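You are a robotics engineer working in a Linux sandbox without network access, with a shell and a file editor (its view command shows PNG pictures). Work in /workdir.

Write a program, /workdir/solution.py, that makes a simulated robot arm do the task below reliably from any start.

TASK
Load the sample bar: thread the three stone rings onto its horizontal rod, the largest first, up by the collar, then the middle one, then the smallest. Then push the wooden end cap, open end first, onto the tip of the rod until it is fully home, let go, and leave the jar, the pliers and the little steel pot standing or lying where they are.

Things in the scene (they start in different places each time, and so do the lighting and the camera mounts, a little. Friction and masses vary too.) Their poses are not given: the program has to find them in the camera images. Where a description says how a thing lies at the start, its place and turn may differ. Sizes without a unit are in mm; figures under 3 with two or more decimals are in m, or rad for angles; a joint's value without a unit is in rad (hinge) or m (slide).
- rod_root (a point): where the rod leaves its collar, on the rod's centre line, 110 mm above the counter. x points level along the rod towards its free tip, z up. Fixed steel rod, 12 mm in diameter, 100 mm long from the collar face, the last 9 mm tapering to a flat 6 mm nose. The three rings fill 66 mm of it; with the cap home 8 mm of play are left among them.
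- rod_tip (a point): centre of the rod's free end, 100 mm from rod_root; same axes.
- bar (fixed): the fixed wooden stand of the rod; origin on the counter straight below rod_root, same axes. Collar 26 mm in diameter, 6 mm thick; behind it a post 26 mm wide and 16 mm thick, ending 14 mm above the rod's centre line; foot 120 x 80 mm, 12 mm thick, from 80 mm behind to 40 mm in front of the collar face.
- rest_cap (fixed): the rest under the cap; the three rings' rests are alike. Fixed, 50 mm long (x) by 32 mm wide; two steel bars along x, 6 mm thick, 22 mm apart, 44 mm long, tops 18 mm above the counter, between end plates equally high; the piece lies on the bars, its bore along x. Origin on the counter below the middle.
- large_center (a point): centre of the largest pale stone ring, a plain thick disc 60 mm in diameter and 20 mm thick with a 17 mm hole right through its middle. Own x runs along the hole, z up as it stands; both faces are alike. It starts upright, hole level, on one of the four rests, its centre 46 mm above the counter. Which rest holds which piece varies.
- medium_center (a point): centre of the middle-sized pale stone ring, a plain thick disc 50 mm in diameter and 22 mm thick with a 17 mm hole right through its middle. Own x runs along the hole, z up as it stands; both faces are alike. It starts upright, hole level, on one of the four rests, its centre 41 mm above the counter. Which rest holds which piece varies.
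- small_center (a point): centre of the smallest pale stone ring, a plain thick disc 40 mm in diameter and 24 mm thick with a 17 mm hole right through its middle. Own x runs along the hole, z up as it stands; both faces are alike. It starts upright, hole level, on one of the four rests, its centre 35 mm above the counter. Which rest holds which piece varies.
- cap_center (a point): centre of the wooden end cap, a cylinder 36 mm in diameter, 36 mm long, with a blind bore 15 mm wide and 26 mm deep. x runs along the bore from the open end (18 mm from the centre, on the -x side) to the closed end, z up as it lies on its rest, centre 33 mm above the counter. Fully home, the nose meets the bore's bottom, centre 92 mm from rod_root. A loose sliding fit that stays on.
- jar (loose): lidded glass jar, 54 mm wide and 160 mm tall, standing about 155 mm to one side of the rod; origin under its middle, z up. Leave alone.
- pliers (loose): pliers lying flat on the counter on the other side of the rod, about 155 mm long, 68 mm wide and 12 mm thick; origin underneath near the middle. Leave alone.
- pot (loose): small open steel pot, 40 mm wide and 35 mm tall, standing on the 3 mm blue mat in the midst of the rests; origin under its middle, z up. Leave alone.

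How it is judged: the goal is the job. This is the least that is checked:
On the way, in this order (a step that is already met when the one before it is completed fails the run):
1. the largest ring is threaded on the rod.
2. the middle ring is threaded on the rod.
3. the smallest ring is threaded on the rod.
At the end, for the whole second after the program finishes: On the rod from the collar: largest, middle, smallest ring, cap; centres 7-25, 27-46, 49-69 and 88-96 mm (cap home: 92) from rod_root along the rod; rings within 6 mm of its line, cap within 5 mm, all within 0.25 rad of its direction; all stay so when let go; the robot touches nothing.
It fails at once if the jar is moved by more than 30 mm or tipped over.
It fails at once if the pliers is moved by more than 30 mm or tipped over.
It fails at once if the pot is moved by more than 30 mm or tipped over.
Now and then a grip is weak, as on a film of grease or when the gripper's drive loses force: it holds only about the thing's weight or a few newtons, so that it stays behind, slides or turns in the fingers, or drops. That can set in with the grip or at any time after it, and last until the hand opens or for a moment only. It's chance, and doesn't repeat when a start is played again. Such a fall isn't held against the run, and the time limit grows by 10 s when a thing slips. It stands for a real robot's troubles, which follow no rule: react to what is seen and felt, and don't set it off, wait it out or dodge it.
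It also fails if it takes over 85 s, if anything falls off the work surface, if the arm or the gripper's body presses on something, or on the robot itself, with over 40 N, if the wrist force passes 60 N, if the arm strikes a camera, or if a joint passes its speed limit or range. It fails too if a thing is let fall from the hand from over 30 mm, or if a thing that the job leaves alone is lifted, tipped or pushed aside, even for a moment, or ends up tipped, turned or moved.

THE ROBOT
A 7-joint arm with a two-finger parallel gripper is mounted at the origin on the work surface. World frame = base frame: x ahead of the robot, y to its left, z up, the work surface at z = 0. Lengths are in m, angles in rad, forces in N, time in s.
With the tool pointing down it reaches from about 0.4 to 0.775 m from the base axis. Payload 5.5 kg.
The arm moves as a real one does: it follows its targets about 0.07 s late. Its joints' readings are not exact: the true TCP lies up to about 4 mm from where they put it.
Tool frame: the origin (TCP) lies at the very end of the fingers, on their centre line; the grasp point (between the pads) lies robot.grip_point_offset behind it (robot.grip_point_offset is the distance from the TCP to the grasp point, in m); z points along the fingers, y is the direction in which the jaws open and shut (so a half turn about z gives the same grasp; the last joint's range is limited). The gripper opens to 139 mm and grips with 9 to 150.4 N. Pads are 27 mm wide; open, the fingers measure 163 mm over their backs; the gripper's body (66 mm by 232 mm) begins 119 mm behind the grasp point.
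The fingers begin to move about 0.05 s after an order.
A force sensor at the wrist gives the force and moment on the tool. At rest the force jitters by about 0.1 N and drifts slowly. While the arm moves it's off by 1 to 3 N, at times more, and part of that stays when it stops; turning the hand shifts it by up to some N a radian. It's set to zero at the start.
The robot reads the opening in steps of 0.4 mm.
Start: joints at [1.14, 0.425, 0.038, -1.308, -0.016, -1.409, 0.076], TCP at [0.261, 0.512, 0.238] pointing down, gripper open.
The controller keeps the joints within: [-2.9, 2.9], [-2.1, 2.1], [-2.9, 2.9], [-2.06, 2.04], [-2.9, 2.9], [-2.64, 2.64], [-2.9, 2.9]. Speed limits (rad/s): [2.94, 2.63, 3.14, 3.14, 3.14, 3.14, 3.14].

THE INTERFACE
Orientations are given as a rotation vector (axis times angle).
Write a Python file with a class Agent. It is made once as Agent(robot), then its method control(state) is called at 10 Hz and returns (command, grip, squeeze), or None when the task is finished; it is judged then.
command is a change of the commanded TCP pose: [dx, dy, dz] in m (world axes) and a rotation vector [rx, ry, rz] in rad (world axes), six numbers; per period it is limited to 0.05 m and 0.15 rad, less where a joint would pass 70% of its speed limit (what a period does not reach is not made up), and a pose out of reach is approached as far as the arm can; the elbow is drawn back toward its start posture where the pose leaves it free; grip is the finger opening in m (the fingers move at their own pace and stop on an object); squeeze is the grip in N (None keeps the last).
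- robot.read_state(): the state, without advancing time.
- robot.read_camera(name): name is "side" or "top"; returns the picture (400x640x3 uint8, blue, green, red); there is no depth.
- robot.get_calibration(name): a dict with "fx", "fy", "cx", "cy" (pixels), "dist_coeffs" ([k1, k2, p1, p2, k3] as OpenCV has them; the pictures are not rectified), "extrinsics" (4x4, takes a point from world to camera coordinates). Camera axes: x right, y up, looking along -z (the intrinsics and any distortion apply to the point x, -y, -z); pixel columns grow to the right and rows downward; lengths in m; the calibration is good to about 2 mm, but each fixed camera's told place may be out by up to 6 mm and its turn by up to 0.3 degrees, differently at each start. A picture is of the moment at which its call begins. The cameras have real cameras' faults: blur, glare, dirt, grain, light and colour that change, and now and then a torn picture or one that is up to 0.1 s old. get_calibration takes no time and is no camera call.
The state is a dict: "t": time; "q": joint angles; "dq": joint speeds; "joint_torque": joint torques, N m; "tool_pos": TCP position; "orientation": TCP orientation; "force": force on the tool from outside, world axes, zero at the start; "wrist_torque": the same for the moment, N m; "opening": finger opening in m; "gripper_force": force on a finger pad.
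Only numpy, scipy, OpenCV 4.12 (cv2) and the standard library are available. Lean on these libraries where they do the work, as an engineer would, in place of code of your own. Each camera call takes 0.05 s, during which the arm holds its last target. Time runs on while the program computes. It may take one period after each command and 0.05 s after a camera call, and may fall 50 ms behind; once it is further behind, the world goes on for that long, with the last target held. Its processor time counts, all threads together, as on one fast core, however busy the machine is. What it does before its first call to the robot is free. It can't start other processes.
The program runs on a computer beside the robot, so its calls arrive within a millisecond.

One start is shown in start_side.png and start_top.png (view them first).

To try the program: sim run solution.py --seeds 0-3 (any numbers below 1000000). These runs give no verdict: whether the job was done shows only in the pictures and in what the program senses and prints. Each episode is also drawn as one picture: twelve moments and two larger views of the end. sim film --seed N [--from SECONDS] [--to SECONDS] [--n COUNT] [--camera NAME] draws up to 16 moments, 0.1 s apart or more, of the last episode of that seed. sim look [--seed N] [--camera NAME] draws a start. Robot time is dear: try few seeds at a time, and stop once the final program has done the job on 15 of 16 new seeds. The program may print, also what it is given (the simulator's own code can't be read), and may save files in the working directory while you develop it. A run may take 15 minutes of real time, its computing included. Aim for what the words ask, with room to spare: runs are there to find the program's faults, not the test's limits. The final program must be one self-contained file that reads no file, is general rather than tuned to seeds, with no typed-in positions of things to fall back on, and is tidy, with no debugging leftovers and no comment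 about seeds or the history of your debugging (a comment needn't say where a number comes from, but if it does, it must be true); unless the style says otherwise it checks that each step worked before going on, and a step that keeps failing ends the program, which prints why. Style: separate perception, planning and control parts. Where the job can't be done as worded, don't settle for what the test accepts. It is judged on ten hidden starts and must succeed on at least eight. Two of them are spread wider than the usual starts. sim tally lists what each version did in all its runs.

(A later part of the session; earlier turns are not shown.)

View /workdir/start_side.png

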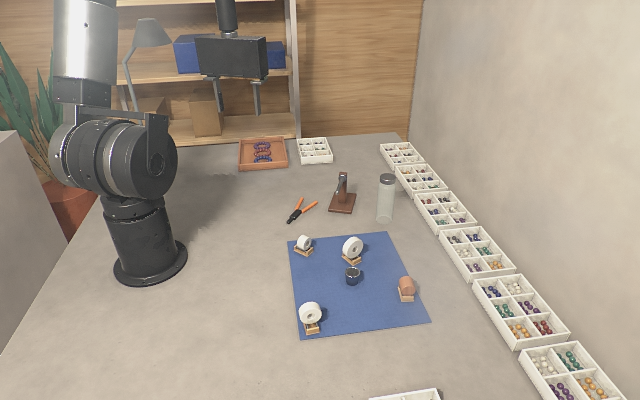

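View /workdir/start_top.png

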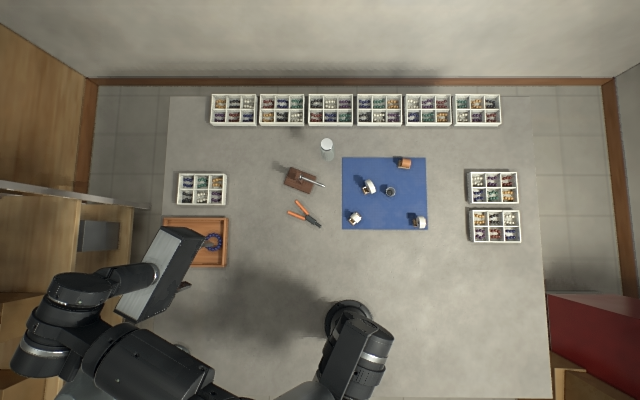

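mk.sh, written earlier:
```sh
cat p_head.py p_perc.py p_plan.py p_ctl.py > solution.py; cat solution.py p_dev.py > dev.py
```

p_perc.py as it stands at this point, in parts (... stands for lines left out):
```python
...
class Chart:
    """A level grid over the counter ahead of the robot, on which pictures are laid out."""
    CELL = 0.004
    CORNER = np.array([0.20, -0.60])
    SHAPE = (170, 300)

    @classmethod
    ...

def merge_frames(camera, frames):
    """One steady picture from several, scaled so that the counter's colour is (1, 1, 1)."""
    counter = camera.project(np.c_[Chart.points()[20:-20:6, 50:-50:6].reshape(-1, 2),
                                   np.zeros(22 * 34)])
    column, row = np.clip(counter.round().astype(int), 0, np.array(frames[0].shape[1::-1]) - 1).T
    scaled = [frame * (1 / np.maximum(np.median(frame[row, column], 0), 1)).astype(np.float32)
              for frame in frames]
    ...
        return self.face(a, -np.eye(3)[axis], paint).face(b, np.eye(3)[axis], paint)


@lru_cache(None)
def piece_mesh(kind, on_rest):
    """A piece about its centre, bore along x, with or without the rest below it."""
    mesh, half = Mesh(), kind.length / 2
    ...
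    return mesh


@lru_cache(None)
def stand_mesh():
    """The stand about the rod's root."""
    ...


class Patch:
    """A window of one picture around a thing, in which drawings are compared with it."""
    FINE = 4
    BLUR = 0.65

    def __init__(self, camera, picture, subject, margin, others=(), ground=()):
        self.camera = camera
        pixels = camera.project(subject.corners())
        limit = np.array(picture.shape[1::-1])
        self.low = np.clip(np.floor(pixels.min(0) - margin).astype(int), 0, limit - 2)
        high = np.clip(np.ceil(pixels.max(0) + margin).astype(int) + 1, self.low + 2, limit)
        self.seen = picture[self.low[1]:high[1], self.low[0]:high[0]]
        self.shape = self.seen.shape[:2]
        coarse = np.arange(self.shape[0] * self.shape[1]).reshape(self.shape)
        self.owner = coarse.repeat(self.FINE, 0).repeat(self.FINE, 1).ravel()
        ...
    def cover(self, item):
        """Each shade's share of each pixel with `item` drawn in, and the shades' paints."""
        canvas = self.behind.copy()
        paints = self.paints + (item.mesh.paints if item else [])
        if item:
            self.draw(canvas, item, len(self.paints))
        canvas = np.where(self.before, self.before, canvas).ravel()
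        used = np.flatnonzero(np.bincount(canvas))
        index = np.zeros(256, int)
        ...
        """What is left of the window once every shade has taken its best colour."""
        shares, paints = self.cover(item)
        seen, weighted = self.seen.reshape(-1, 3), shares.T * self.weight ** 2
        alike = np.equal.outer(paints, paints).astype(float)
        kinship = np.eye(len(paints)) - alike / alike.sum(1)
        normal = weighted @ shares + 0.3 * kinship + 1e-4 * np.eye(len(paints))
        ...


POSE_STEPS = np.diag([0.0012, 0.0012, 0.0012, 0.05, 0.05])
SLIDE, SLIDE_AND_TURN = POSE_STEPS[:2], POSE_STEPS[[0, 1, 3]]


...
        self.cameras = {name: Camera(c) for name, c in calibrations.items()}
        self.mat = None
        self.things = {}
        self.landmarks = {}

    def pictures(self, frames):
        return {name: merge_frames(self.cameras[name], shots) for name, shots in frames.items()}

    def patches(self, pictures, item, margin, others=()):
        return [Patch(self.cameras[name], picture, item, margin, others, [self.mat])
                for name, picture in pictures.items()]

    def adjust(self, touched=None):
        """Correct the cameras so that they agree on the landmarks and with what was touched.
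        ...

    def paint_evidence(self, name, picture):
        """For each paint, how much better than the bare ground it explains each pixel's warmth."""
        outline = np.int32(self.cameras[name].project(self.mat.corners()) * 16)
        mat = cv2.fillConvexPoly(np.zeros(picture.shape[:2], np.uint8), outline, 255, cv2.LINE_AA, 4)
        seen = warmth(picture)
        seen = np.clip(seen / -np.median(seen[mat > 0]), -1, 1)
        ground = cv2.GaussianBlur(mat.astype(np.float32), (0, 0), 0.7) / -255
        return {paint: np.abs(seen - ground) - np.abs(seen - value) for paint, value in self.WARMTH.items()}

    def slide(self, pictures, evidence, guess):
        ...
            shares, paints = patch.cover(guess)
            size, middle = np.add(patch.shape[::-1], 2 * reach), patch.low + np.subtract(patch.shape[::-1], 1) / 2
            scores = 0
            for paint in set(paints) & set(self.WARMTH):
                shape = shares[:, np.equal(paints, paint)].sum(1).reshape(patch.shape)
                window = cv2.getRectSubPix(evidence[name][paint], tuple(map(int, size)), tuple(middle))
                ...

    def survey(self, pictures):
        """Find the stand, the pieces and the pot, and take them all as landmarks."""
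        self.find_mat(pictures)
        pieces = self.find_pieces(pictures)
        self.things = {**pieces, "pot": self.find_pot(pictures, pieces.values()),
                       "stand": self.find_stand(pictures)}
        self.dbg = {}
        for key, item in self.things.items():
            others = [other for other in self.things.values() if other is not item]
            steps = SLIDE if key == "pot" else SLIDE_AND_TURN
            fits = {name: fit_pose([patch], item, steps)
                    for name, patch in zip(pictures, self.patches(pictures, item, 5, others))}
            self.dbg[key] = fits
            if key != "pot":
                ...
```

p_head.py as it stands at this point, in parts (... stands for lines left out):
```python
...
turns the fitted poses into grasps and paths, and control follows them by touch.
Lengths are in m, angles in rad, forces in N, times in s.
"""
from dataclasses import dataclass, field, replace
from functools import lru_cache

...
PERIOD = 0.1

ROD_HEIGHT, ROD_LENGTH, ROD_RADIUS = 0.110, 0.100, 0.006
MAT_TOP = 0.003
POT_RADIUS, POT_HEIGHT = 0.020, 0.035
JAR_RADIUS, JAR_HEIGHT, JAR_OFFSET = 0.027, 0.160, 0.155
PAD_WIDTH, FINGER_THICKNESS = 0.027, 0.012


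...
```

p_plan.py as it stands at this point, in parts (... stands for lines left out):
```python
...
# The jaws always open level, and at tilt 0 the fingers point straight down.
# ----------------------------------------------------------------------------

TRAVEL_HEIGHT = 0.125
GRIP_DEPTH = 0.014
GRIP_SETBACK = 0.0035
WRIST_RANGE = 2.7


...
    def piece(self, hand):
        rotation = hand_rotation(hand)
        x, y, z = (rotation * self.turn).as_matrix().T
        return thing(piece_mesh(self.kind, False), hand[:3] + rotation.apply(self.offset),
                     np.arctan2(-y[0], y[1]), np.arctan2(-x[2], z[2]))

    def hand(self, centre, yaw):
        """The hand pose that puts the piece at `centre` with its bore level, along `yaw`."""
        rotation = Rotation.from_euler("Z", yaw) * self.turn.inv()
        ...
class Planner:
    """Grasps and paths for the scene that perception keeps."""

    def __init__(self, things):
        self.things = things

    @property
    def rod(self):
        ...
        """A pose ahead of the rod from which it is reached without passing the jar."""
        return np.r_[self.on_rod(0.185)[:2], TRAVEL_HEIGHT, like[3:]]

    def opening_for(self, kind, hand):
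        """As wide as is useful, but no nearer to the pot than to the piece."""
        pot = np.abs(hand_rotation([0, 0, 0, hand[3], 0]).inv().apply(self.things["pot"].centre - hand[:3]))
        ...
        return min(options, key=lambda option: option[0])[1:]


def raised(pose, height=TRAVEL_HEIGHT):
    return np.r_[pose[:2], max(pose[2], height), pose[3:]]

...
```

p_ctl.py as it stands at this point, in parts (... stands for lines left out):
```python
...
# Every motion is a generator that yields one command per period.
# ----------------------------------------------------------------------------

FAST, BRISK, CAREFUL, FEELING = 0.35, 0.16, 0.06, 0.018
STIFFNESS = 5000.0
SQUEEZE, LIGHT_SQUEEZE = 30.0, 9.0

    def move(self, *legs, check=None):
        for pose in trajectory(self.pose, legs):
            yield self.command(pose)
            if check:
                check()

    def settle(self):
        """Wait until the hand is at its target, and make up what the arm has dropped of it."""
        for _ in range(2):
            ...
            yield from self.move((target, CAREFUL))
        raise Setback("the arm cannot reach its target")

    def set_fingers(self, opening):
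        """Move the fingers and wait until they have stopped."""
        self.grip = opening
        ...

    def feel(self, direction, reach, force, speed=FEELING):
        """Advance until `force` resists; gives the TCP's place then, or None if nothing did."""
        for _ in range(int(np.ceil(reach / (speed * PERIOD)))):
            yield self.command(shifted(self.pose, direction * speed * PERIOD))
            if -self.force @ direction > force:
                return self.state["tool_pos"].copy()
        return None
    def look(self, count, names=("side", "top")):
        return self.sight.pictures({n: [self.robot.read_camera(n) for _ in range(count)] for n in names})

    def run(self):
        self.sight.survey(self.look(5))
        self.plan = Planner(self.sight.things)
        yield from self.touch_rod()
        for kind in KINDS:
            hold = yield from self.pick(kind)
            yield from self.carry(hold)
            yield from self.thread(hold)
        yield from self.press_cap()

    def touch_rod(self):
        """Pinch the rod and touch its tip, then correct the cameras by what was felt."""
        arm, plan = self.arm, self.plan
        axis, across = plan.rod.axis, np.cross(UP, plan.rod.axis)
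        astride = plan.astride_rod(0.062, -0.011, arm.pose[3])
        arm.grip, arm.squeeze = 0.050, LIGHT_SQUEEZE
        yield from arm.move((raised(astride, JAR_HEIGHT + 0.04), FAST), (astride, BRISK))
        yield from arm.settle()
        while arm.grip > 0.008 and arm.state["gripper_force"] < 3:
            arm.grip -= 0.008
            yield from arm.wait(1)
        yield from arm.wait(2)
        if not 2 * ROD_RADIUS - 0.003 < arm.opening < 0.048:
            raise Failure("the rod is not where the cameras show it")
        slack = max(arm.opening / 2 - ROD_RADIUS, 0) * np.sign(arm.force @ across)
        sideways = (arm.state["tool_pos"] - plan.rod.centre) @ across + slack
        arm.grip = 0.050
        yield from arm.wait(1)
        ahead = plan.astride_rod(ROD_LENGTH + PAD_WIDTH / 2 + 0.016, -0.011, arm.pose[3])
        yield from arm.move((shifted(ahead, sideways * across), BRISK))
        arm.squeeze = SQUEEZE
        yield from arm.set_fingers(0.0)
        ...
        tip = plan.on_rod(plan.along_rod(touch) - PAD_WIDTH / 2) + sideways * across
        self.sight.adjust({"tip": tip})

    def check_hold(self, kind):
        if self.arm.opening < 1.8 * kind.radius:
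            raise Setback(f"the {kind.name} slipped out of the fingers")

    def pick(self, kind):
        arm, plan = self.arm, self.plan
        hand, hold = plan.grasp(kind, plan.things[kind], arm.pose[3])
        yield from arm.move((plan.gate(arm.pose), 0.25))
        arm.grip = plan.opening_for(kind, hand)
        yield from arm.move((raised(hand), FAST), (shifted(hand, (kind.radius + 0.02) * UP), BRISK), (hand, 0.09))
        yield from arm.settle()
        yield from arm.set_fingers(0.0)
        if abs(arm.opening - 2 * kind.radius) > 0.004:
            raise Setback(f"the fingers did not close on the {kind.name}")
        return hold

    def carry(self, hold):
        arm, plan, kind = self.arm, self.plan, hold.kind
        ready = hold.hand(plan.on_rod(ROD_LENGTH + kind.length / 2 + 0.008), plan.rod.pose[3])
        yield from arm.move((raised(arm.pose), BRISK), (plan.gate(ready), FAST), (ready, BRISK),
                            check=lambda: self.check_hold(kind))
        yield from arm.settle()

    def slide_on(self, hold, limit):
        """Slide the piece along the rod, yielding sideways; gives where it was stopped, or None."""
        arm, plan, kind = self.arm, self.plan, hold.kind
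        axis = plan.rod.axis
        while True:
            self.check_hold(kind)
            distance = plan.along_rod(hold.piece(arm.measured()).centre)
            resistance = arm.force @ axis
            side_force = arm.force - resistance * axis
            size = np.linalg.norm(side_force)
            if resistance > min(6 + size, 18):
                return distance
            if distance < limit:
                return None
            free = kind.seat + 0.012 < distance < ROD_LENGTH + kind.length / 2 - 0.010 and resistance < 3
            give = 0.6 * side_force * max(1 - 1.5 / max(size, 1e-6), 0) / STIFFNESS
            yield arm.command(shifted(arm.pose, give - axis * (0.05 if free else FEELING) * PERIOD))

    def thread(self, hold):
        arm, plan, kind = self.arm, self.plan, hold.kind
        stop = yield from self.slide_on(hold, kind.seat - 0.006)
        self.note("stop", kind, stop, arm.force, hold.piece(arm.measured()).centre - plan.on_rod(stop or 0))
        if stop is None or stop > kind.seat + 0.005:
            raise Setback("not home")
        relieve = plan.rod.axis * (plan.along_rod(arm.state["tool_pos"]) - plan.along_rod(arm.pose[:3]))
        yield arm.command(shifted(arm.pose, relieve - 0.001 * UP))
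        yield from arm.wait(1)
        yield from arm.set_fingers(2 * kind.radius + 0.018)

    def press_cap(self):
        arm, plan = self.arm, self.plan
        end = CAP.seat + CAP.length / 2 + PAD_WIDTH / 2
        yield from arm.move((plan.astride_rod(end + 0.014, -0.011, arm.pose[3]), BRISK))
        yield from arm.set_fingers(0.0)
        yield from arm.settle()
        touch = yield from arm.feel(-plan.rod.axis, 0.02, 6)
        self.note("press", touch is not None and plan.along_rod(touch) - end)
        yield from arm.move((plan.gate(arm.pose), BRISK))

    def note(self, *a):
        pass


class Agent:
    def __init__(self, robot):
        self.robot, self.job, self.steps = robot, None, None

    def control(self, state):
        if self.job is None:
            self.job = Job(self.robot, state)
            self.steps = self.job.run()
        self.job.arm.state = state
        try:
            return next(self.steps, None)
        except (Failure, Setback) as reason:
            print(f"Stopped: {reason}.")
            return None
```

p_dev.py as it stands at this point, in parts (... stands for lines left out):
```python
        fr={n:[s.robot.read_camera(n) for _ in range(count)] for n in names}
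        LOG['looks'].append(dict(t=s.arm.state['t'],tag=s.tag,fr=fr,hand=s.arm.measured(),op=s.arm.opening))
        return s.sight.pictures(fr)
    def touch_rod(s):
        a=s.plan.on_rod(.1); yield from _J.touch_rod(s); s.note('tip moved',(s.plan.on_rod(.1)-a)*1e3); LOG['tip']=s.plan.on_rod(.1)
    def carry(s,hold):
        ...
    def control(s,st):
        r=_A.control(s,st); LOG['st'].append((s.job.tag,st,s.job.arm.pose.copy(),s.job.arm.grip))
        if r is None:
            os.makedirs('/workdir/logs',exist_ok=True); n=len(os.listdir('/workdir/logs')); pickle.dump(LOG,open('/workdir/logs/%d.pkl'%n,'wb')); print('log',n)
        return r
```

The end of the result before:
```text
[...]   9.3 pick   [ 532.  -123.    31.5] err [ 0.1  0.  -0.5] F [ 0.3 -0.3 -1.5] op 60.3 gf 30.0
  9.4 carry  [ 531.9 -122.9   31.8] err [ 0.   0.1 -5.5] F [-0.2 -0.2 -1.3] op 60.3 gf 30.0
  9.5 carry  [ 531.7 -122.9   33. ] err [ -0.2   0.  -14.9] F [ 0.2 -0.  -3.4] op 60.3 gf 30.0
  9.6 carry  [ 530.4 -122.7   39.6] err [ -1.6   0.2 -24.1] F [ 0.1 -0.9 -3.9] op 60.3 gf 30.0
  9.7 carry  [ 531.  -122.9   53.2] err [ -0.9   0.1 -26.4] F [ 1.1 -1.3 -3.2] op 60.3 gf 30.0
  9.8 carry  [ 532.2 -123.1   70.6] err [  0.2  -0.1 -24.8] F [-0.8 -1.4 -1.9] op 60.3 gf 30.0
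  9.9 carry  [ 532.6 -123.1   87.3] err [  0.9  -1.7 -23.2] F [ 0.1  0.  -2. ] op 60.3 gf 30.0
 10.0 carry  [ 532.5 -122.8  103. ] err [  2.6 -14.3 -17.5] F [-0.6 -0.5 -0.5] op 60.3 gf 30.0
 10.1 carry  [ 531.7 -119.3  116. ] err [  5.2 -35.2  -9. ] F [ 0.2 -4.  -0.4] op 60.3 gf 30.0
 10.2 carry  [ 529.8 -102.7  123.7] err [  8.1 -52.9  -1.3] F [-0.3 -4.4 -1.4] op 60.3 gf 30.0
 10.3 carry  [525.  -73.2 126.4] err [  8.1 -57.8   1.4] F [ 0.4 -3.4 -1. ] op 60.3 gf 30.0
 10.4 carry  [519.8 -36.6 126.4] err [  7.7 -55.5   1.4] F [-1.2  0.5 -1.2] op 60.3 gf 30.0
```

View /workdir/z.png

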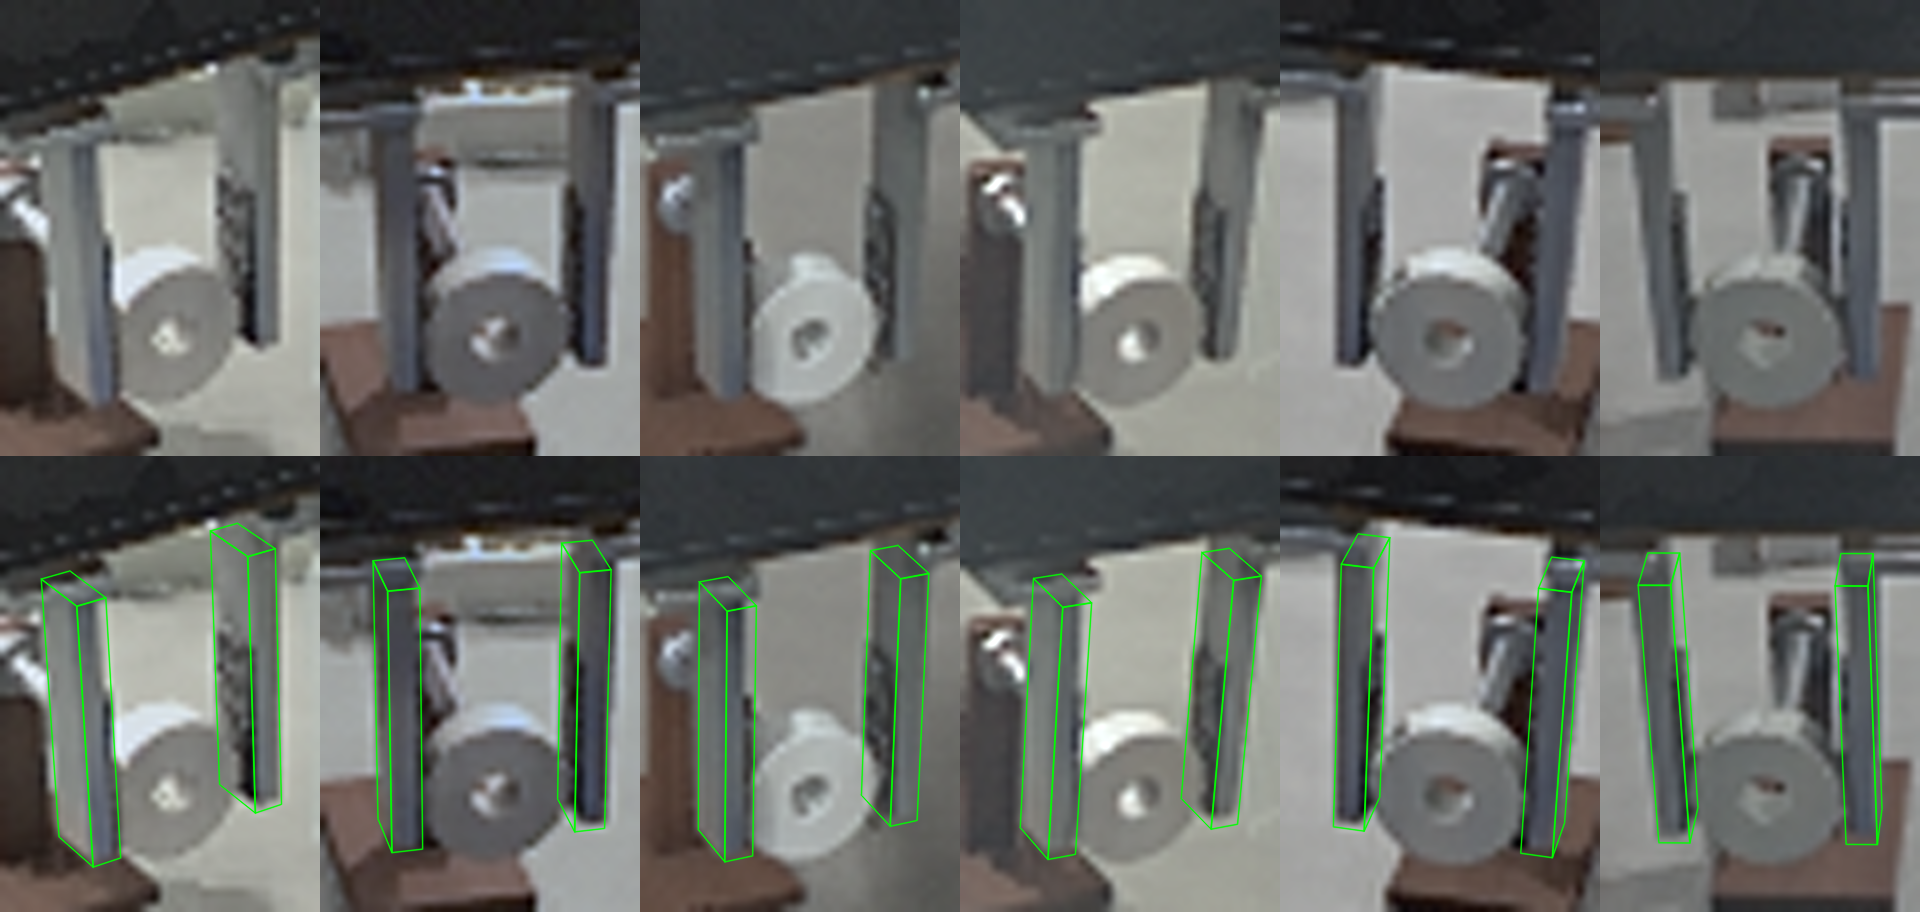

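```bash
cd /workdir; python3 - <<'E'
s=open('p_perc.py').read()
s=s.replace('''    CORNER = np.array([0.20, -0.60])
    SHAPE = (170, 300)''','''    CORNER = np.array([0.16, -0.64])
    SHAPE = (200, 320)''')
s=s.replace('''    counter = camera.project(np.c_[Chart.points()[20:-20:6, 50:-50:6].reshape(-1, 2),
                                   np.zeros(22 * 34)])
''','''    places = Chart.points()[30:-40:6, 60:-60:6].reshape(-1, 2)
    counter = camera.project(np.c_[places, np.zeros(len(places))])
''')
a=s.index('@lru_cache(None)\ndef piece_mesh');b=s.index('@lru_cache(None)\ndef stand_mesh')
s=s[:a]+'''def rest_mesh(height):
    """A rest, about the point `height` above the counter."""
    mesh = Mesh().box((-0.025, -0.016, MAT_TOP - height), (0.025, 0.016, 0.009 - height), "pine")
    top = REST_TOP - height
    for y in (-0.011, 0.011):
        mesh.box((-0.022, y - 0.003, top - 0.006), (0.022, y + 0.003, top), "dark")
    for x in (-0.0235, 0.0235):
        mesh.box((x - 0.0015, -0.016, 0.009 - height), (x + 0.0015, 0.016, top), "pine")
    return mesh


@lru_cache(None)
def piece_mesh(kind, on_rest=False):
    """A piece about its centre, bore along x, with or without the rest below it."""
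    mesh, half = rest_mesh(kind.rest_height) if on_rest else Mesh(), kind.length / 2
    mesh.cylinder((-half, 0, 0), (half, 0, 0), kind.radius, "cap" if kind is CAP else "stone")
    for side in (-1,) if kind is CAP else (-1, 1):
        mesh.disc((side * half, 0, 0), kind.bore / 2, side, "dark" if kind is CAP else "stone")
    return mesh


@lru_cache(None)
def finger_mesh():
    """A finger about the middle of its tip."""
    corner = np.array([PAD_WIDTH, FINGER_THICKNESS, 0]) / 2
    return Mesh().box(-corner, corner + FINGER_LENGTH * UP, "finger")


'''+s[b:]
s=s.replace('''    """A window of one picture around a thing, in which drawings are compared with it."""''','''    """A window of one picture around a thing, in which drawings are compared with it.

    What no drawn thing covers is of one colour, or else looks like the picture `backdrop`.
    """''')
s=s.replace("others=(), ground=()):","others=(), ground=(), backdrop=None):")
s=s.replace('''        self.seen = picture[self.low[1]:high[1], self.low[0]:high[0]]
''','''        self.window = np.s_[self.low[1]:high[1], self.low[0]:high[0]]
        self.seen = picture[self.window]
        self.backdrop = None if backdrop is None else backdrop[self.window].reshape(-1, 3)
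''')
s=s.replace('''        alike = np.equal''','''        if self.backdrop is not None and paints[0] == "counter":
            seen = seen - shares[:, :1] * self.backdrop
        alike = np.equal''')
s=s.replace('''        paints = self.paints + (item.mesh.paints if item else [])
        if item:
            self.draw(canvas, item, len(self.paints))
''','''        paints = self.paints + item.mesh.paints
        self.draw(canvas, item, len(self.paints))
''')
s=s.replace('''SLIDE, SLIDE_AND_TURN = POSE_STEPS[:2], POSE_STEPS[[0, 1, 3]]''','''SLIDE, SLIDE_AND_TURN, SAG_AND_PITCH = POSE_STEPS[:2], POSE_STEPS[[0, 1, 3]], POSE_STEPS[[2, 4]]''')
s=s.replace('''        self.landmarks = {}

''','''        self.rests = {}
        self.landmarks = {}
        self.first_pictures = None

''',1)
s=s.replace('''    def patches(self, pictures, item, margin, others=()):
        return [Patch(self.cameras[name], picture, item, margin, others, [self.mat])
                for name, picture in pictures.items()]
''','''    def patches(self, pictures, item, margin, others=(), backdrops=None):
        ground = [] if backdrops else [self.mat]
        return [Patch(self.cameras[name], picture, item, margin, others, ground, backdrops and backdrops[name])
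                for name, picture in pictures.items()]

    def all_but(self, key):
        return [item for other, item in self.things.items() if other != key] + list(self.rests.values())

    def silhouette(self, name, items, grow=0):
        """The pixels of one camera that the items cover."""
        mask = np.zeros(self.first_pictures[name].shape[:2], np.uint8)
        for item in items:
            pixels = np.int32(self.cameras[name].project(item.corners()) * 16)
            for start, end in item.mesh.spans:
                cv2.fillConvexPoly(mask, pixels[start:end], 1, 8, 4)
        return cv2.dilate(mask, np.ones((2 * grow + 1,) * 2)) > 0
''')
s=s.replace('''        outline = np.int32(self.cameras[name].project(self.mat.corners()) * 16)
        mat = cv2.fillConvexPoly(np.zeros(picture.shape[:2], np.uint8), outline, 255, cv2.LINE_AA, 4)
        seen = warmth(picture)
        seen = np.clip(seen / -np.median(seen[mat > 0]), -1, 1)
        ground = cv2.GaussianBlur(mat.astype(np.float32), (0, 0), 0.7) / -255
''','''        mat, seen = self.silhouette(name, [self.mat]), warmth(picture)
        seen = np.clip(seen / -np.median(seen[mat]), -1, 1)
        ground = -cv2.GaussianBlur(mat.astype(np.float32), (0, 0), 0.7)
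''')
s=s.replace("set(paints) & set(self.WARMTH)","set(paints) & set(evidence[name])")
s=s.replace('''        self.find_mat(pictures)
''','''        self.first_pictures = pictures
        self.find_mat(pictures)
''')
s=s.replace('''            others = [other for other in self.things.values() if other is not item]
''','').replace("self.patches(pictures, item, 5, others))}","self.patches(pictures, item, 5, self.all_but(key)))}")
s+='''    def lift_off(self, kind):
        """Note that a piece is about to leave its rest."""
        if kind not in self.rests:
            self.rests[kind] = thing(rest_mesh(0), (*self.things[kind].centre[:2], 0), self.things[kind].pose[3])

    def hanging(self, kind, distance):
        """A piece as it hangs on the rod."""
        rod = self.things["stand"]
        centre = rod.centre + distance * rod.axis - (kind.bore / 2 - ROD_RADIUS) * UP
        return thing(piece_mesh(kind), centre, rod.pose[3])

    def find_in_hand(self, pictures, kind, expected, fingers):
        """Where a held piece is, given that it can only sag or pitch between the pads."""
        others = self.all_but(kind) + fingers
        windows = self.patches(pictures, expected, 8, others)
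        moved = [expected.at(expected.pose + [0, 0, sag, 0, pitch])
                 for sag in (0.007, 0, -0.007, -0.014) for pitch in (-0.9, -0.45, 0, 0.45, 0.9)]
        starts = expected, min(moved, key=lambda guess: unexplained(windows, guess))
        near, far = (fit_pose(windows, start, SAG_AND_PITCH)[0] for start in starts)
        return far if unexplained(windows, far) < 0.85 * unexplained(windows, near) else near

    def shows_bore(self, pictures, cap):
        """Whether the end of the cap that faces the side camera has the dark bore in it."""
        camera = self.cameras["side"]
        end = np.sign((camera.place - cap.centre) @ cap.axis) * CAP.length / 2
        levels = []
        for radius in (0.003, 0.013):
            pixels = camera.project(Mesh.circle((end, 0, 0), radius, 0, 12) @ cap.rotation.T + cap.centre)
            levels.append(np.median(cv2.remap(pictures["side"][..., 2], np.float32(pixels[None]), None, cv2.INTER_LINEAR)))
        self.boredbg = levels[0] / levels[1]
        return levels[0] < 0.7 * levels[1]

    def backdrop(self, name):
        """The first picture, with the pieces that have left their rests painted out."""
        picture = self.first_pictures[name].copy()
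        gone = self.silhouette(name, [thing(piece_mesh(kind, True), rest.centre + kind.rest_height * UP, rest.pose[3])
                                      for kind, rest in self.rests.items()], 2)
        mat = self.silhouette(name, [self.mat])
        picture[gone] = 1.0
        picture[gone & mat] = np.median(picture[mat & ~gone], 0)
        return picture

    def loose_guesses(self, kind, place):
        """Ways a piece may lie at `place`, each with the pose changes left open to it."""
        mesh, half = piece_mesh(kind), kind.length / 2
        guesses = [(thing(mesh, (*place, half), 0, pitch), POSE_STEPS[:3])
                   for pitch in ((-np.pi / 2, np.pi / 2) if kind is CAP else (-np.pi / 2,))]
        guesses += [(thing(mesh, (*place, kind.radius), yaw), POSE_STEPS[:4])
                    for yaw in np.arange(-np.pi, 0, np.pi / 4)]
        return guesses + [(thing(mesh, (*place, kind.radius), yaw, -1.0), POSE_STEPS)
                          for yaw in np.arange(-np.pi, np.pi, np.pi / 3)]

    def find_again(self, pictures, kind):
        """Find a piece that got away: on its rest, on the rod or anywhere on the counter."""
        others, backdrops, evidence = self.all_but(kind), {}, {}
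        for name, picture in pictures.items():
            backdrops[name] = self.backdrop(name)
            if kind is CAP:
                change = warmth(picture) - np.maximum(warmth(backdrops[name]), 0)
            else:
                change = cv2.GaussianBlur((picture - backdrops[name])[..., 1:].min(2), (0, 0), 0.6)
            change -= (cv2.medianBlur(np.uint8(np.clip(change * 200 + 128, 0, 255)), 61) - np.float32(128)) / 200
            novel = np.clip(change / 0.12 - 0.4, -0.4, 1)
            novel[self.silhouette(name, [o for o in others if o is not self.things["stand"]], 1)] = 0
            evidence[name] = {"stone": novel, "cap": novel}

        def presence(item):
            return sum(float(evidence[name]["stone"][self.silhouette(name, [item])].sum()) for name in pictures)

        def along(item):
            return np.r_[item.axis * POSE_STEPS[0, 0], 0, 0][None]

        rest = self.rests[kind]
        on_rest = thing(piece_mesh(kind), rest.centre + kind.rest_height * UP, rest.pose[3])
        on_rod = max((self.hanging(kind, d) for d in np.arange(kind.seat, ROD_LENGTH + 0.005, 0.005)), key=presence)
        guesses = [(on_rest, along(on_rest)), (on_rod, along(on_rod))]
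        marks = sum(Chart.lay_out(self.cameras[name], evidence[name]["stone"], kind.radius) for name in pictures)
        for cell in Chart.peaks(cv2.GaussianBlur(marks, (0, 0), 3), 2, 0.05):
            guesses += [(self.slide(pictures, evidence, guess)[1], steps)
                        for guess, steps in self.loose_guesses(kind, Chart.point(cell))]
        best = max((guess for guess, _ in guesses), key=presence)
        self.againdbg = [presence(best)]
        if presence(best) < 25:
            return None
        windows = self.patches(pictures, best, 8, others, backdrops)
        fits = [(fit_pose(windows, guess, steps, 4)[0], steps) for guess, steps in guesses
                if np.linalg.norm(guess.centre - best.centre) < 0.03]
        self.againdbg += [(f.pose, len(st), unexplained(windows, f)) for f, st in fits]
        # A pose with more freedom has to fit clearly better to be believed.
        item, steps = min(fits, key=lambda fit: unexplained(windows, fit[0]) * 1.05 ** len(fit[1]))
        return fit_pose(windows, item, steps)[0]


'''
open('p_perc.py','w').write(s)
s=open('p_head.py').read()
s=s.replace("MAT_TOP = 0.003","MAT_TOP, REST_TOP = 0.003, 0.018").replace("PAD_WIDTH, FINGER_THICKNESS = 0.027, 0.012","PAD_WIDTH, FINGER_THICKNESS, FINGER_LENGTH = 0.027, 0.012, 0.130").replace("from dataclasses import dataclass, field, replace","from dataclasses import dataclass")
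open('p_head.py','w').write(s)

s=open('p_plan.py').read()
s=s.replace("TRAVEL_HEIGHT = 0.125","TRAVEL_HEIGHT, CLEAR_HEIGHT = 0.125, 0.21").replace("WRIST_RANGE = 2.7","WRIST_RANGE, WRIST_LENGTH = 2.7, 0.45")
s=s.replace("piece_mesh(self.kind, False)","piece_mesh(self.kind)")
s=s.replace('''    def hand(self, centre, yaw):''','''    def reversed(self):
        """The same hold with the piece's two ends exchanged."""
        return Hold(self.kind, self.offset, self.turn * Rotation.from_euler("Z", np.pi))

    def hand(self, centre, yaw):''')
s=s.replace('''    def __init__(self, things):
        self.things = things
''','''    def __init__(self, things, rests):
        self.things, self.rests = things, rests
''')
a=s.index('    def opening_for');b=s.index('def raised')
s=s[:a]+'''    def is_on_rod(self, piece):
        distance = self.along_rod(piece.centre)
        return 0 < distance < ROD_LENGTH + 0.01 and np.linalg.norm(piece.centre - self.on_rod(distance)) < 0.008

    def obstacles(self, kind):
        """All that the hand must miss on its way to a piece, as posts: x, y, radius, top."""
        rod, across = self.rod, np.cross(UP, self.rod.axis)
        posts = [(self.things["pot"].centre, POT_RADIUS, MAT_TOP + POT_HEIGHT)]
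        posts += [(self.things[k].centre, k.radius, self.things[k].centre[2] + k.radius)
                  for k in KINDS if k is not kind]
        rests = [*self.rests.values(), *(self.things[k] for k in KINDS if k not in self.rests)]
        posts += [(rest.centre + x * rest.axis, 0.018, REST_TOP) for rest in rests for x in (-0.012, 0.012)]
        posts += [(self.on_rod(d), 0.013, ROD_HEIGHT + 0.014) for d in np.linspace(-0.014, 0.09, 6)]
        posts += [(rod.centre + x * rod.axis + y * across, 0.024, 0.012)
                  for x in (-0.06, -0.02, 0.02) for y in (-0.02, 0.02)]
        # The jar and the pliers are beside the rod: both sides are kept clear to the jar's height.
        posts += [(self.on_rod(d) + side * JAR_OFFSET * across, JAR_RADIUS + 0.012, JAR_HEIGHT)
                  for d in np.linspace(0, ROD_LENGTH, 5) for side in (-1, 1)]
        return np.array([(*centre[:2], radius, top) for centre, radius, top in posts])

    @staticmethod
    def clearance(points, posts):
        beside = np.linalg.norm(points[:, None, :2] - posts[:, :2], axis=2) - posts[:, 2]
        return np.maximum(beside, points[:, 2:] - posts[:, 3]).min()

    def hand_clearance(self, hand, opening, posts):
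        """How near the fingers and the gripper's body come to a post when lowered to `hand`."""
        def block(xs, ys, zs):
            return np.stack(np.meshgrid(xs, ys, zs), -1).reshape(-1, 3)

        back = opening / 2 + FINGER_THICKNESS
        points = np.vstack([
            block(np.linspace(-0.5, 0.5, 3) * PAD_WIDTH, (-back, back), np.linspace(0, FINGER_LENGTH, 10)),
            block((-0.033, 0.033), np.linspace(-0.116, 0.116, 13), FINGER_LENGTH + np.linspace(-0.01, 0.09, 5))])
        return self.clearance(hand[:3] + hand_rotation(hand).apply(points), posts)

    @staticmethod
    def grip_place(kind, piece, tilt):
        """Where the TCP goes for a grip across the rim, with the hand at the piece's yaw."""
        hand = hand_rotation([0, 0, 0, piece.pose[3], tilt]).as_matrix()
        if tilt == 0:
            floor = REST_TOP + 0.003 if piece.centre[2] > kind.radius + 0.008 else MAT_TOP + 0.004
            depth = np.clip(piece.centre[2] - floor, 0.008, GRIP_DEPTH)
            return piece.centre + GRIP_SETBACK * piece.axis - depth * UP
        # Lying flat: the pads' lowest corners go just above the piece's lower face.
        lower_end = np.sign(piece.pose[4]) * (kind.length / 2 - 0.004) * piece.axis
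        return piece.centre + lower_end - np.sign(tilt) * PAD_WIDTH / 2 * hand[:, 0]

    def grasp(self, kind, near_yaw):
        """The best hand pose and opening for taking a piece as it lies, and the hold that results.

        A piece whose bore is not level is taken with the hand tilted by about half
        of the slope, and threaded with the hand tilted the other way.
        """
        piece, posts = self.things[kind], self.obstacles(kind)
        yaw, pitch = np.arctan2(*piece.axis[1::-1]), -np.arcsin(np.clip(piece.axis[2], -1, 1))
        if abs(pitch) > 1.45:
            pitch = np.pi / 2 * (np.sign(pitch) if kind is CAP else -1)
            facings = [(y, pitch) for y in np.arange(0, 2 * np.pi, np.pi / 12)]
        elif kind is CAP or self.is_on_rod(piece):
            facings = [(yaw, pitch)]
        else:
            facings = [f for f in ((yaw, pitch), (yaw + np.pi, -pitch)) if f[1] < 0.3]
        options = []
        for facing in facings:
            faced = piece.at([*piece.centre, *facing])
            tilt = 0.55 * facing[1] if abs(facing[1]) > 0.45 else 0
            place = self.grip_place(kind, faced, tilt)
            for half in (0, np.pi):
                hand_yaw, turn = wrist_yaw(place, facing[0] + half)
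                end_yaw, end_turn = wrist_yaw(self.on_rod(0.05), self.rod.pose[3] + half)
                hand = np.r_[place, hand_yaw, tilt * np.cos(half)]
                room = self.hand_clearance(hand, 2 * kind.radius, posts)
                cost = abs(hand_yaw - near_yaw) + abs(end_yaw - hand_yaw) + 1000 * max(0.016 - room, 0)
                cost += 100 * max(max(turn, end_turn) - WRIST_RANGE, 0)
                if tilt:
                    wrist = np.linalg.norm((place + hand_rotation(hand).apply(WRIST_LENGTH * UP))[:2])
                    cost += 200 * max(abs(wrist - 0.6) - 0.12, 0) + 20 * max(abs(turn - np.pi / 2) - 0.6, 0)
                options.append((cost, hand, room, faced))
        _, hand, room, faced = min(options, key=lambda option: option[0])
        if self.is_on_rod(piece):
            room = 0.018
        if room < 0.002:
            raise Failure(f"the {kind.name} lies too close to something else to be gripped")
        return hand, 2 * (kind.radius + np.clip(room / 2, 0.003, 0.009)), Hold.between(kind, hand, faced)

    def free_spot(self, kind, mat):
        """The place on the mat with the most room around it."""
        posts, corners = self.obstacles(kind), mat.corners() * [1, 1, 0]
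        shares = np.linspace(0.15, 0.85, 8)
        spots = [corners[0] + a * (corners[1] - corners[0]) + b * (corners[3] - corners[0])
                 for a in shares for b in shares]
        return max(spots, key=lambda spot: self.clearance(spot[None], posts))


def upright(pose):
    return np.r_[pose[:4], 0]


'''+s[b:]
open('p_plan.py','w').write(s)

s=open('p_ctl.py').read()
s=s.replace('''            yield self.command(pose)
            if check:''','''            yield self.command(pose)
            if np.linalg.norm(self.force) > 25:
                self.pose = self.measured()
                raise Setback("the hand ran into something")
            if check:''')
s=s.replace('''    def set_fingers(''','''    def relax(self, shift=np.zeros(3)):
        """Stop pressing: take the hand's real place, plus `shift`, as its target."""
        yield self.command(np.r_[self.state["tool_pos"] + shift, self.pose[3:]])
        yield from self.wait(1)

    def set_fingers(''')
s=s.replace("FAST, BRISK, CAREFUL, FEELING = 0.35, 0.16, 0.06, 0.018","FAST, BRISK, CAREFUL, SLOW, FEELING = 0.35, 0.16, 0.08, 0.035, 0.018\nATTEMPTS = 4")
a=s.index('    def run(self):');b=s.index('    def touch_rod')
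s=s[:a]+'''    def run(self):
        self.sight.survey(self.look(5))
        self.plan = Planner(self.sight.things, self.sight.rests)
        yield from self.touch_rod()
        for kind in KINDS:
            yield from self.load(kind)
        yield from self.arm.move((self.plan.gate(self.arm.pose), BRISK))
        print("Done: the three rings and the cap were each felt home on the rod.")

    def load(self, kind):
        """Get one piece home on the rod from wherever it is, finding it again after a setback."""
        for attempt in range(ATTEMPTS):
            try:
                if attempt:
                    yield from self.find_again(kind)
                if not self.plan.is_on_rod(self.plan.things[kind]):
                    hold = yield from self.pick(kind, warily=attempt > 0)
                    hold = yield from self.present(hold)
                    yield from self.thread(hold)
                elif kind is not CAP:
                    hold = yield from self.pick(kind, warily=True)
                    yield from self.let_go(hold, (yield from self.slide_on(hold)))
                if kind is CAP:
                    yield from self.press_cap()
                return
            except Setback as setback:
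                print(f"{self.arm.state['t']:.1f} s: {setback}.")
        raise Failure(f"the {kind.name} is not home after {ATTEMPTS} attempts")

'''+s[b:]
s=s.replace("raised(astride, JAR_HEIGHT + 0.04)","raised(astride, CLEAR_HEIGHT)")
a=s.index('    def check_hold');b=s.index('    def note(')
s=s[:a]+'''    def check_hold(self, kind):
        if self.arm.opening < 1.8 * kind.radius:
            raise Setback(f"the {kind.name} slipped in the fingers")

    def pick(self, kind, warily):
        """Grip a piece; `warily` comes from high above and feels its way down around it."""
        arm, plan = self.arm, self.plan
        hand, opening, hold = plan.grasp(kind, arm.pose[3])
        self.sight.lift_off(kind)
        above = shifted(hand, (kind.radius + 0.02) * UP)
        if warily:
            arm.grip = opening
            high = raised(hand, CLEAR_HEIGHT)
            yield from arm.move((raised(plan.gate(upright(hand)), CLEAR_HEIGHT), FAST), (high, FAST), (above, 0.25))
            yield from arm.settle()
            touch = yield from arm.feel(-UP, above[2] - hand[2], 5, SLOW)
            if touch is not None:
                yield from arm.relax(0.001 * UP)
                if touch[2] > hand[2] + 0.007:
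                    raise Setback(f"a finger met something beside the {kind.name}")
            hold = Hold.between(kind, arm.pose, hold.piece(hand))
        else:
            yield from arm.move((plan.gate(arm.pose), 0.25), (plan.gate(upright(arm.pose)), FAST))
            arm.grip = opening
            yield from arm.move((raised(hand), FAST), (above, BRISK), (hand, CAREFUL))
        yield from arm.settle()
        yield from arm.set_fingers(0.0)
        if abs(arm.opening - 2 * kind.radius) > 0.004:
            yield from arm.set_fingers(opening)
            raise Setback(f"the fingers did not close on the {kind.name}")
        return hold

    def ready_pose(self, hold):
        return hold.hand(self.plan.on_rod(ROD_LENGTH + hold.kind.length / 2 + 0.008), self.plan.rod.pose[3])

    def carry(self, hold):
        """Bring the held piece in front of the rod's tip, with the hand upright while it swings."""
        arm, ready = self.arm, self.ready_pose(hold)
        gate, start = self.plan.gate(ready), raised(arm.pose)
        yield from arm.move((start, BRISK), (upright(start), FAST), (upright(gate), FAST), (gate, FAST),
                            (ready, BRISK), check=lambda: self.check_hold(hold.kind))
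        yield from arm.settle()

    def turn_round(self, hold):
        yield from self.arm.move((self.plan.gate(self.arm.pose), BRISK))
        yield from self.carry(hold.reversed())
        return hold.reversed()

    def present(self, hold):
        """Carry the piece to the rod and line it up by how it is then seen to sit in the fingers."""
        yield from self.carry(hold)
        hold = yield from self.line_up(hold)
        if hold.kind is CAP and self.sight.shows_bore(self.look(2, ["side"]), hold.piece(self.arm.measured())):
            hold = yield from self.line_up((yield from self.turn_round(hold)))
        return hold

    def line_up(self, hold):
        arm, kind = self.arm, hold.kind
        for _ in range(3):
            self.check_hold(kind)
            hand = arm.measured()
            reach = hand_rotation(hand).apply([0, (arm.opening + FINGER_THICKNESS) / 2, 0])
            fingers = [thing(finger_mesh(), hand[:3] + side * reach, *hand[3:]) for side in (-1, 1)]
            expected = hold.piece(hand)
            seen = self.sight.find_in_hand(self.look(2, ["side"]), kind, expected, fingers)
            _, _, rise, _, pitch = seen.pose - expected.pose
            self.note("inhand", kind, rise * 1e3, np.degrees(pitch))
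            if abs(pitch) < 0.28:
                if -0.0035 < rise < 0.006:
                    break
                seen.pose[4] = expected.pose[4]
            print(f"{arm.state['t']:.1f} s: the {kind.name} has moved in the fingers.")
            hold = Hold.between(kind, hand, seen)
            ready = self.ready_pose(hold)
            if abs(ready[4]) > 0.95:
                raise Setback(f"the {kind.name} has turned too far to be threaded")
            yield from arm.move((shifted(arm.pose, 0.015 * self.plan.rod.axis), BRISK), (ready, CAREFUL))
            yield from arm.settle()
        return hold

    def slide_on(self, hold):
        """Slide the piece along the rod, yielding sideways; gives where it was stopped, or None."""
        arm, plan, kind = self.arm, self.plan, hold.kind
        axis = plan.rod.axis
        for _ in range(80):
            if arm.opening < 1.8 * kind.radius:
                yield from self.release(kind)
                raise Setback(f"the {kind.name} slipped out of the fingers at the rod")
            distance = plan.along_rod(hold.piece(arm.measured()).centre)
            resistance = arm.force @ axis
            side_force = arm.force - resistance * axis
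            size = np.linalg.norm(side_force)
            if resistance > min(6 + size, 18) or size > 30:
                yield from arm.relax(0.001 * axis)
                return distance
            if distance < kind.seat - 0.006:
                break
            free = kind.seat + 0.014 < distance < ROD_LENGTH + kind.length / 2 - 0.010 and resistance < 3
            give = 0.6 * side_force * max(1 - 1.5 / max(size, 1e-6), 0) / STIFFNESS
            yield arm.command(shifted(arm.pose, give - axis * (0.05 if free else FEELING) * PERIOD))
        yield from arm.relax(0.002 * axis)
        return None

    def feels_rod(self):
        """Whether the rod is in the held piece's hole: if so, the hand cannot move sideways."""
        arm, across = self.arm, np.cross(UP, self.plan.rod.axis)
        start, opening = arm.pose, arm.opening
        arm.force_zero = arm.state["force"].copy()
        touch = yield from arm.feel(across, 0.011, 2.5)
        pushed_open = arm.opening > opening + 0.002
        yield arm.command(start)
        yield from arm.wait(1)
        return touch is not None or pushed_open

    def thread(self, hold):
        """Put the piece on the rod, trying higher and lower if the nose misses the hole."""
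        arm, plan, kind = self.arm, self.plan, hold.kind
        for turned in (False, True) if kind is CAP else (False,):
            if turned:
                hold = yield from self.turn_round(hold)
            for rise in (0, 0.005, -0.005, 0.010):
                if rise:
                    yield from arm.move((shifted(self.ready_pose(hold), rise * UP - 0.003 * plan.rod.axis), CAREFUL))
                    yield from arm.settle()
                stop = yield from self.slide_on(hold)
                self.note("stop", kind, stop, hold.piece(arm.measured()).centre - plan.on_rod(stop or 0))
                is_deep = stop is None or stop < max(ROD_LENGTH - 0.008, kind.seat + 0.007)
                if is_deep and (yield from self.feels_rod()):
                    yield from self.let_go(hold, stop)
                    return
                depth = plan.along_rod(self.ready_pose(hold)[:3]) - plan.along_rod(arm.pose[:3])
                yield from arm.move((shifted(arm.pose, (depth - 0.003) * plan.rod.axis), CAREFUL))
                self.check_hold(kind)
                if is_deep:
                    raise Setback(f"the {kind.name} went past the rod")
        raise Setback(f"the rod does not go into the {kind.name}")

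    def release(self, kind):
        yield from self.arm.set_fingers(2 * kind.radius + 0.018)

    def let_go(self, hold, stop):
        """Leave the piece on the rod; it is home if it was stopped at its seat."""
        kind = hold.kind
        yield from self.release(kind)
        if stop is None or stop > kind.seat + 0.007:
            raise Setback(f"the {kind.name} is on the rod but was not felt to come home")
        self.plan.things[kind] = self.sight.hanging(kind, kind.seat)

    def press_cap(self):
        """Push on the cap's closed end with shut fingers, which also measures where it is."""
        arm, plan = self.arm, self.plan
        reach = CAP.length / 2 + PAD_WIDTH / 2
        start = plan.along_rod(plan.things[CAP].centre) + 0.014
        ahead = plan.astride_rod(start + reach, -0.011, arm.pose[3])
        if arm.pose[2] > TRAVEL_HEIGHT or arm.pose[4]:
            gate = plan.gate(ahead)
            yield from arm.move((raised(plan.gate(arm.pose), arm.pose[2]), FAST), (gate, FAST))
        yield from arm.move((ahead, BRISK))
        yield from arm.set_fingers(0.0)
        yield from arm.settle()
        for force in (5, 15):
            touch = yield from arm.feel(-plan.rod.axis, start - CAP.seat + 0.008, force)
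            self.note("press", touch is not None and plan.along_rod(touch) - reach - CAP.seat)
            if touch is None or plan.along_rod(touch) - reach < CAP.seat + 0.003:
                break
        yield from arm.move((shifted(arm.pose, 0.012 * plan.rod.axis), CAREFUL))
        if touch is None or abs(plan.along_rod(touch) - reach - CAP.seat) > 0.004:
            raise Setback("the cap is not felt to be home")

    def put_down(self, kind):
        """Set a badly held piece down on a free part of the mat."""
        arm, plan = self.arm, self.plan
        if plan.along_rod(arm.pose[:3]) < 0.185 and arm.pose[2] > 0.07:
            yield from arm.move((plan.gate(arm.pose), BRISK))
        spot = plan.free_spot(kind, self.sight.mat)
        low = np.r_[spot[:2], 0.065, np.arctan2(spot[1], spot[0]) + np.copysign(np.pi / 2, arm.pose[3]), 0]
        start = raised(arm.pose)
        yield from arm.move((start, BRISK), (upright(start), FAST), (raised(low), FAST), (low, BRISK))
        yield from arm.settle()
        yield from arm.feel(-UP, low[2] - MAT_TOP - 0.004, 3, SLOW)
        yield from arm.relax()
        yield from self.release(kind)

    def find_again(self, kind):
        """Empty the hand, take the arm out of the cameras' way and look for the piece."""
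        arm, plan = self.arm, self.plan
        yield from arm.wait(3)
        if arm.grip == 0 and arm.opening > 0.008:
            yield from self.put_down(kind)
        high = raised(arm.pose, CLEAR_HEIGHT)
        yield from arm.move((high, 0.25), (upright(high), FAST),
                            (raised(plan.gate(self.park_pose), CLEAR_HEIGHT), FAST), (self.park_pose, FAST))
        yield from arm.settle()
        piece = self.sight.find_again(self.look(4), kind)
        if piece is None:
            raise Setback(f"the {kind.name} cannot be seen")
        plan.things[kind] = piece

'''+s[b:]
s=s.replace('''        for _ in range(int(np.ceil(reach / (speed * PERIOD)))):
            yield self.command(shifted(self.pose, direction * speed * PERIOD))
''','''        count = int(np.ceil(reach / (speed * PERIOD)))
        for step in [reach / count] * count + [0, 0]:
            yield self.command(shifted(self.pose, direction * step))
''')
open('p_ctl.py','w').write(s)
E
cat > p_dev.py <<'E'

import pickle, os, json
np.set_printoptions(precision=4,suppress=True,linewidth=200)
LOG={'st':[],'looks':[],'notes':[]}
FAULTS=json.load(open('/workdir/faults.json')) if os.path.exists('/workdir/faults.json') else {}
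_J=Job
class Job(_J):
    tag=''
    def fault(s,kind,*names):
        f=FAULTS.get(str(KINDS.index(kind)))
        if f and f[0] in names:
            del FAULTS[str(KINDS.index(kind))]; s.note('INJECT',f); return f
    def note(s,*a): print('  %.1f'%s.arm.state['t'],*[round(float(x),4) if isinstance(x,float) else getattr(x,'name',x) for x in a])
    def look(s,count,names=("side","top")):
        fr={n:[s.robot.read_camera(n) for _ in range(count)] for n in names}
        key=lambda k:KINDS.index(k) if k in KINDS else k
        LOG['looks'].append(dict(t=s.arm.state['t'],tag=s.tag,fr=fr,hand=s.arm.measured(),op=s.arm.opening,kind=getattr(s,'ki',None),things={key(k):v.pose.copy() for k,v in s.sight.things.items()},rests={key(k):v.pose.copy() for k,v in s.sight.rests.items()}))
        return s.sight.pictures(fr)
    def touch_rod(s):
        LOG['cal']={n:s.robot.get_calibration(n) for n in('side','top')}
        a=s.plan.on_rod(.1); yield from _J.touch_rod(s); s.note('tip moved',(s.plan.on_rod(.1)-a)*1e3); LOG['tip']=s.plan.on_rod(.1)
    def find_again(s,k):
        s.tag='again'; yield from _J.find_again(s,k); s.note('found',s.plan.things[k].pose,s.sight.againdbg[0])
    def pick(s,k,warily):
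        s.tag='pick'; s.ki=KINDS.index(k)
        f=s.fault(k,'sag','turn')
        if f:
            g=s.plan.grasp
            def bad(kind,y):
                s.plan.grasp=g; h,o,hold=g(kind,y); h=h.copy()
                if f[0]=='sag': h[2]+=f[1]
                else:
                    c=hold.piece(h).centre; h[4]=f[1]; h[:3]=c-hand_rotation(h).apply(hold.offset)+[0,0,.002]
                return h,o,hold
            s.plan.grasp=bad
        if s.fault(k,'reverse'): s.plan.things[k].pose[3]+=np.pi
        hold=yield from _J.pick(s,k,warily)
        if warily: s.note('regrasp',s.arm.pose,s.arm.opening,s.arm.force,s.arm.state['q'])
        return hold
    def carry(s,hold):
        s.tag='carry';arm=s.arm
        f=s.fault(hold.kind,'stay','drop','lay')
        if f:
            if f[0]!='stay':
                yield from arm.move((raised(arm.pose),BRISK))
                spot=s.plan.free_spot(hold.kind,s.sight.mat) if f[1]=='mat' else s.plan.on_rod(f[1])
                p=np.r_[spot[:2],.125,arm.pose[3],0]; yield from arm.move((p,FAST))
                if f[0]=='lay':
                    p[4]=f[3]; yield from arm.move((p,FAST)); p=p.copy(); p[2]=f[2]; yield from arm.move((p,BRISK)); yield from arm.wait(3)
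            yield from arm.set_fingers(arm.opening+.025)
            yield from arm.move((raised(arm.pose),BRISK)); yield from arm.set_fingers(0.)
        yield from _J.carry(s,hold); s.tag='thread'
    def present(s,hold):
        hold=yield from _J.present(s,hold)
        if hold.kind is CAP: s.note('bore',float(s.sight.boredbg))
        f=s.fault(hold.kind,'midrod','miss')
        if f and f[0]=='miss':
            hold=Hold(hold.kind,hold.offset+[0,0,f[1]],hold.turn); yield from s.arm.move((s.ready_pose(hold),CAREFUL)); yield from s.arm.settle()
        elif f:
            yield from s.arm.move((hold.hand(s.plan.on_rod(f[1]),s.plan.rod.pose[3]),.04)); yield from s.release(hold.kind); raise Setback('injected')
        return hold
_A=Agent
class Agent(_A):
    def control(s,st):
        r=None
        try: r=_A.control(s,st)
        finally:
            LOG['st'].append((s.job.tag,st,s.job.arm.pose.copy(),s.job.arm.grip))
            if r is None or (st['t']>83.5 and 'late' not in LOG):
                LOG['late']=1;n=len(os.listdir('/workdir/logs')); pickle.dump(LOG,open('/workdir/logs/%d.pkl'%n,'wb')); print('log',n)
        return r
E
sh mk.sh; echo '{"0":["sag",0.009],"1":["stay"],"2":["midrod",0.085],"3":["reverse"]}' > faults.json; sim run dev.py --seeds 10-10
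```

```text
seed 10: ran (52.58 s, 3.17 s of it while the program computed)
  peaks (forces smoothed over 0.04 s; joint_speed as a share of its limit): {'wrist_N': 28.67, 'joint_speed': 0.54}
  printed:
      7.0 tip moved [-2.4646  2.2025  0.    ]
      7.0 INJECT ['sag', 0.009]
      12.5 inhand large ring -6.96 5.1496
    12.5 s: the large ring has moved in the fingers.
      13.3 inhand large ring -0.0242 5.6889
      17.1 stop large ring 0.0083 [-0.001  -0.0004 -0.0016]
      20.8 INJECT ['stay']
    22.5 s: the middle ring slipped in the fingers.
      25.9 found [ 0.4616 -0.0574  0.0228 -1.7776  0.    ] 194.4142
    32.3 s: the fingers did not close on the middle ring.
      36.2 found [ 0.4538 -0.0256  0.0156  0.     -1.5708] 135.0473
    42.8 s: the fingers did not close on the middle ring.
      46.8 found [ 0.3283  0.4792 -0.0155  0.     -1.5708] 114.8152
    51.3 s: the hand ran into something.
    Stopped: the middle ring is not home after 4 attempts.
    log 10
seed 10 drawn, picture: /workdir/pics/film_25_10.png
1 run
```

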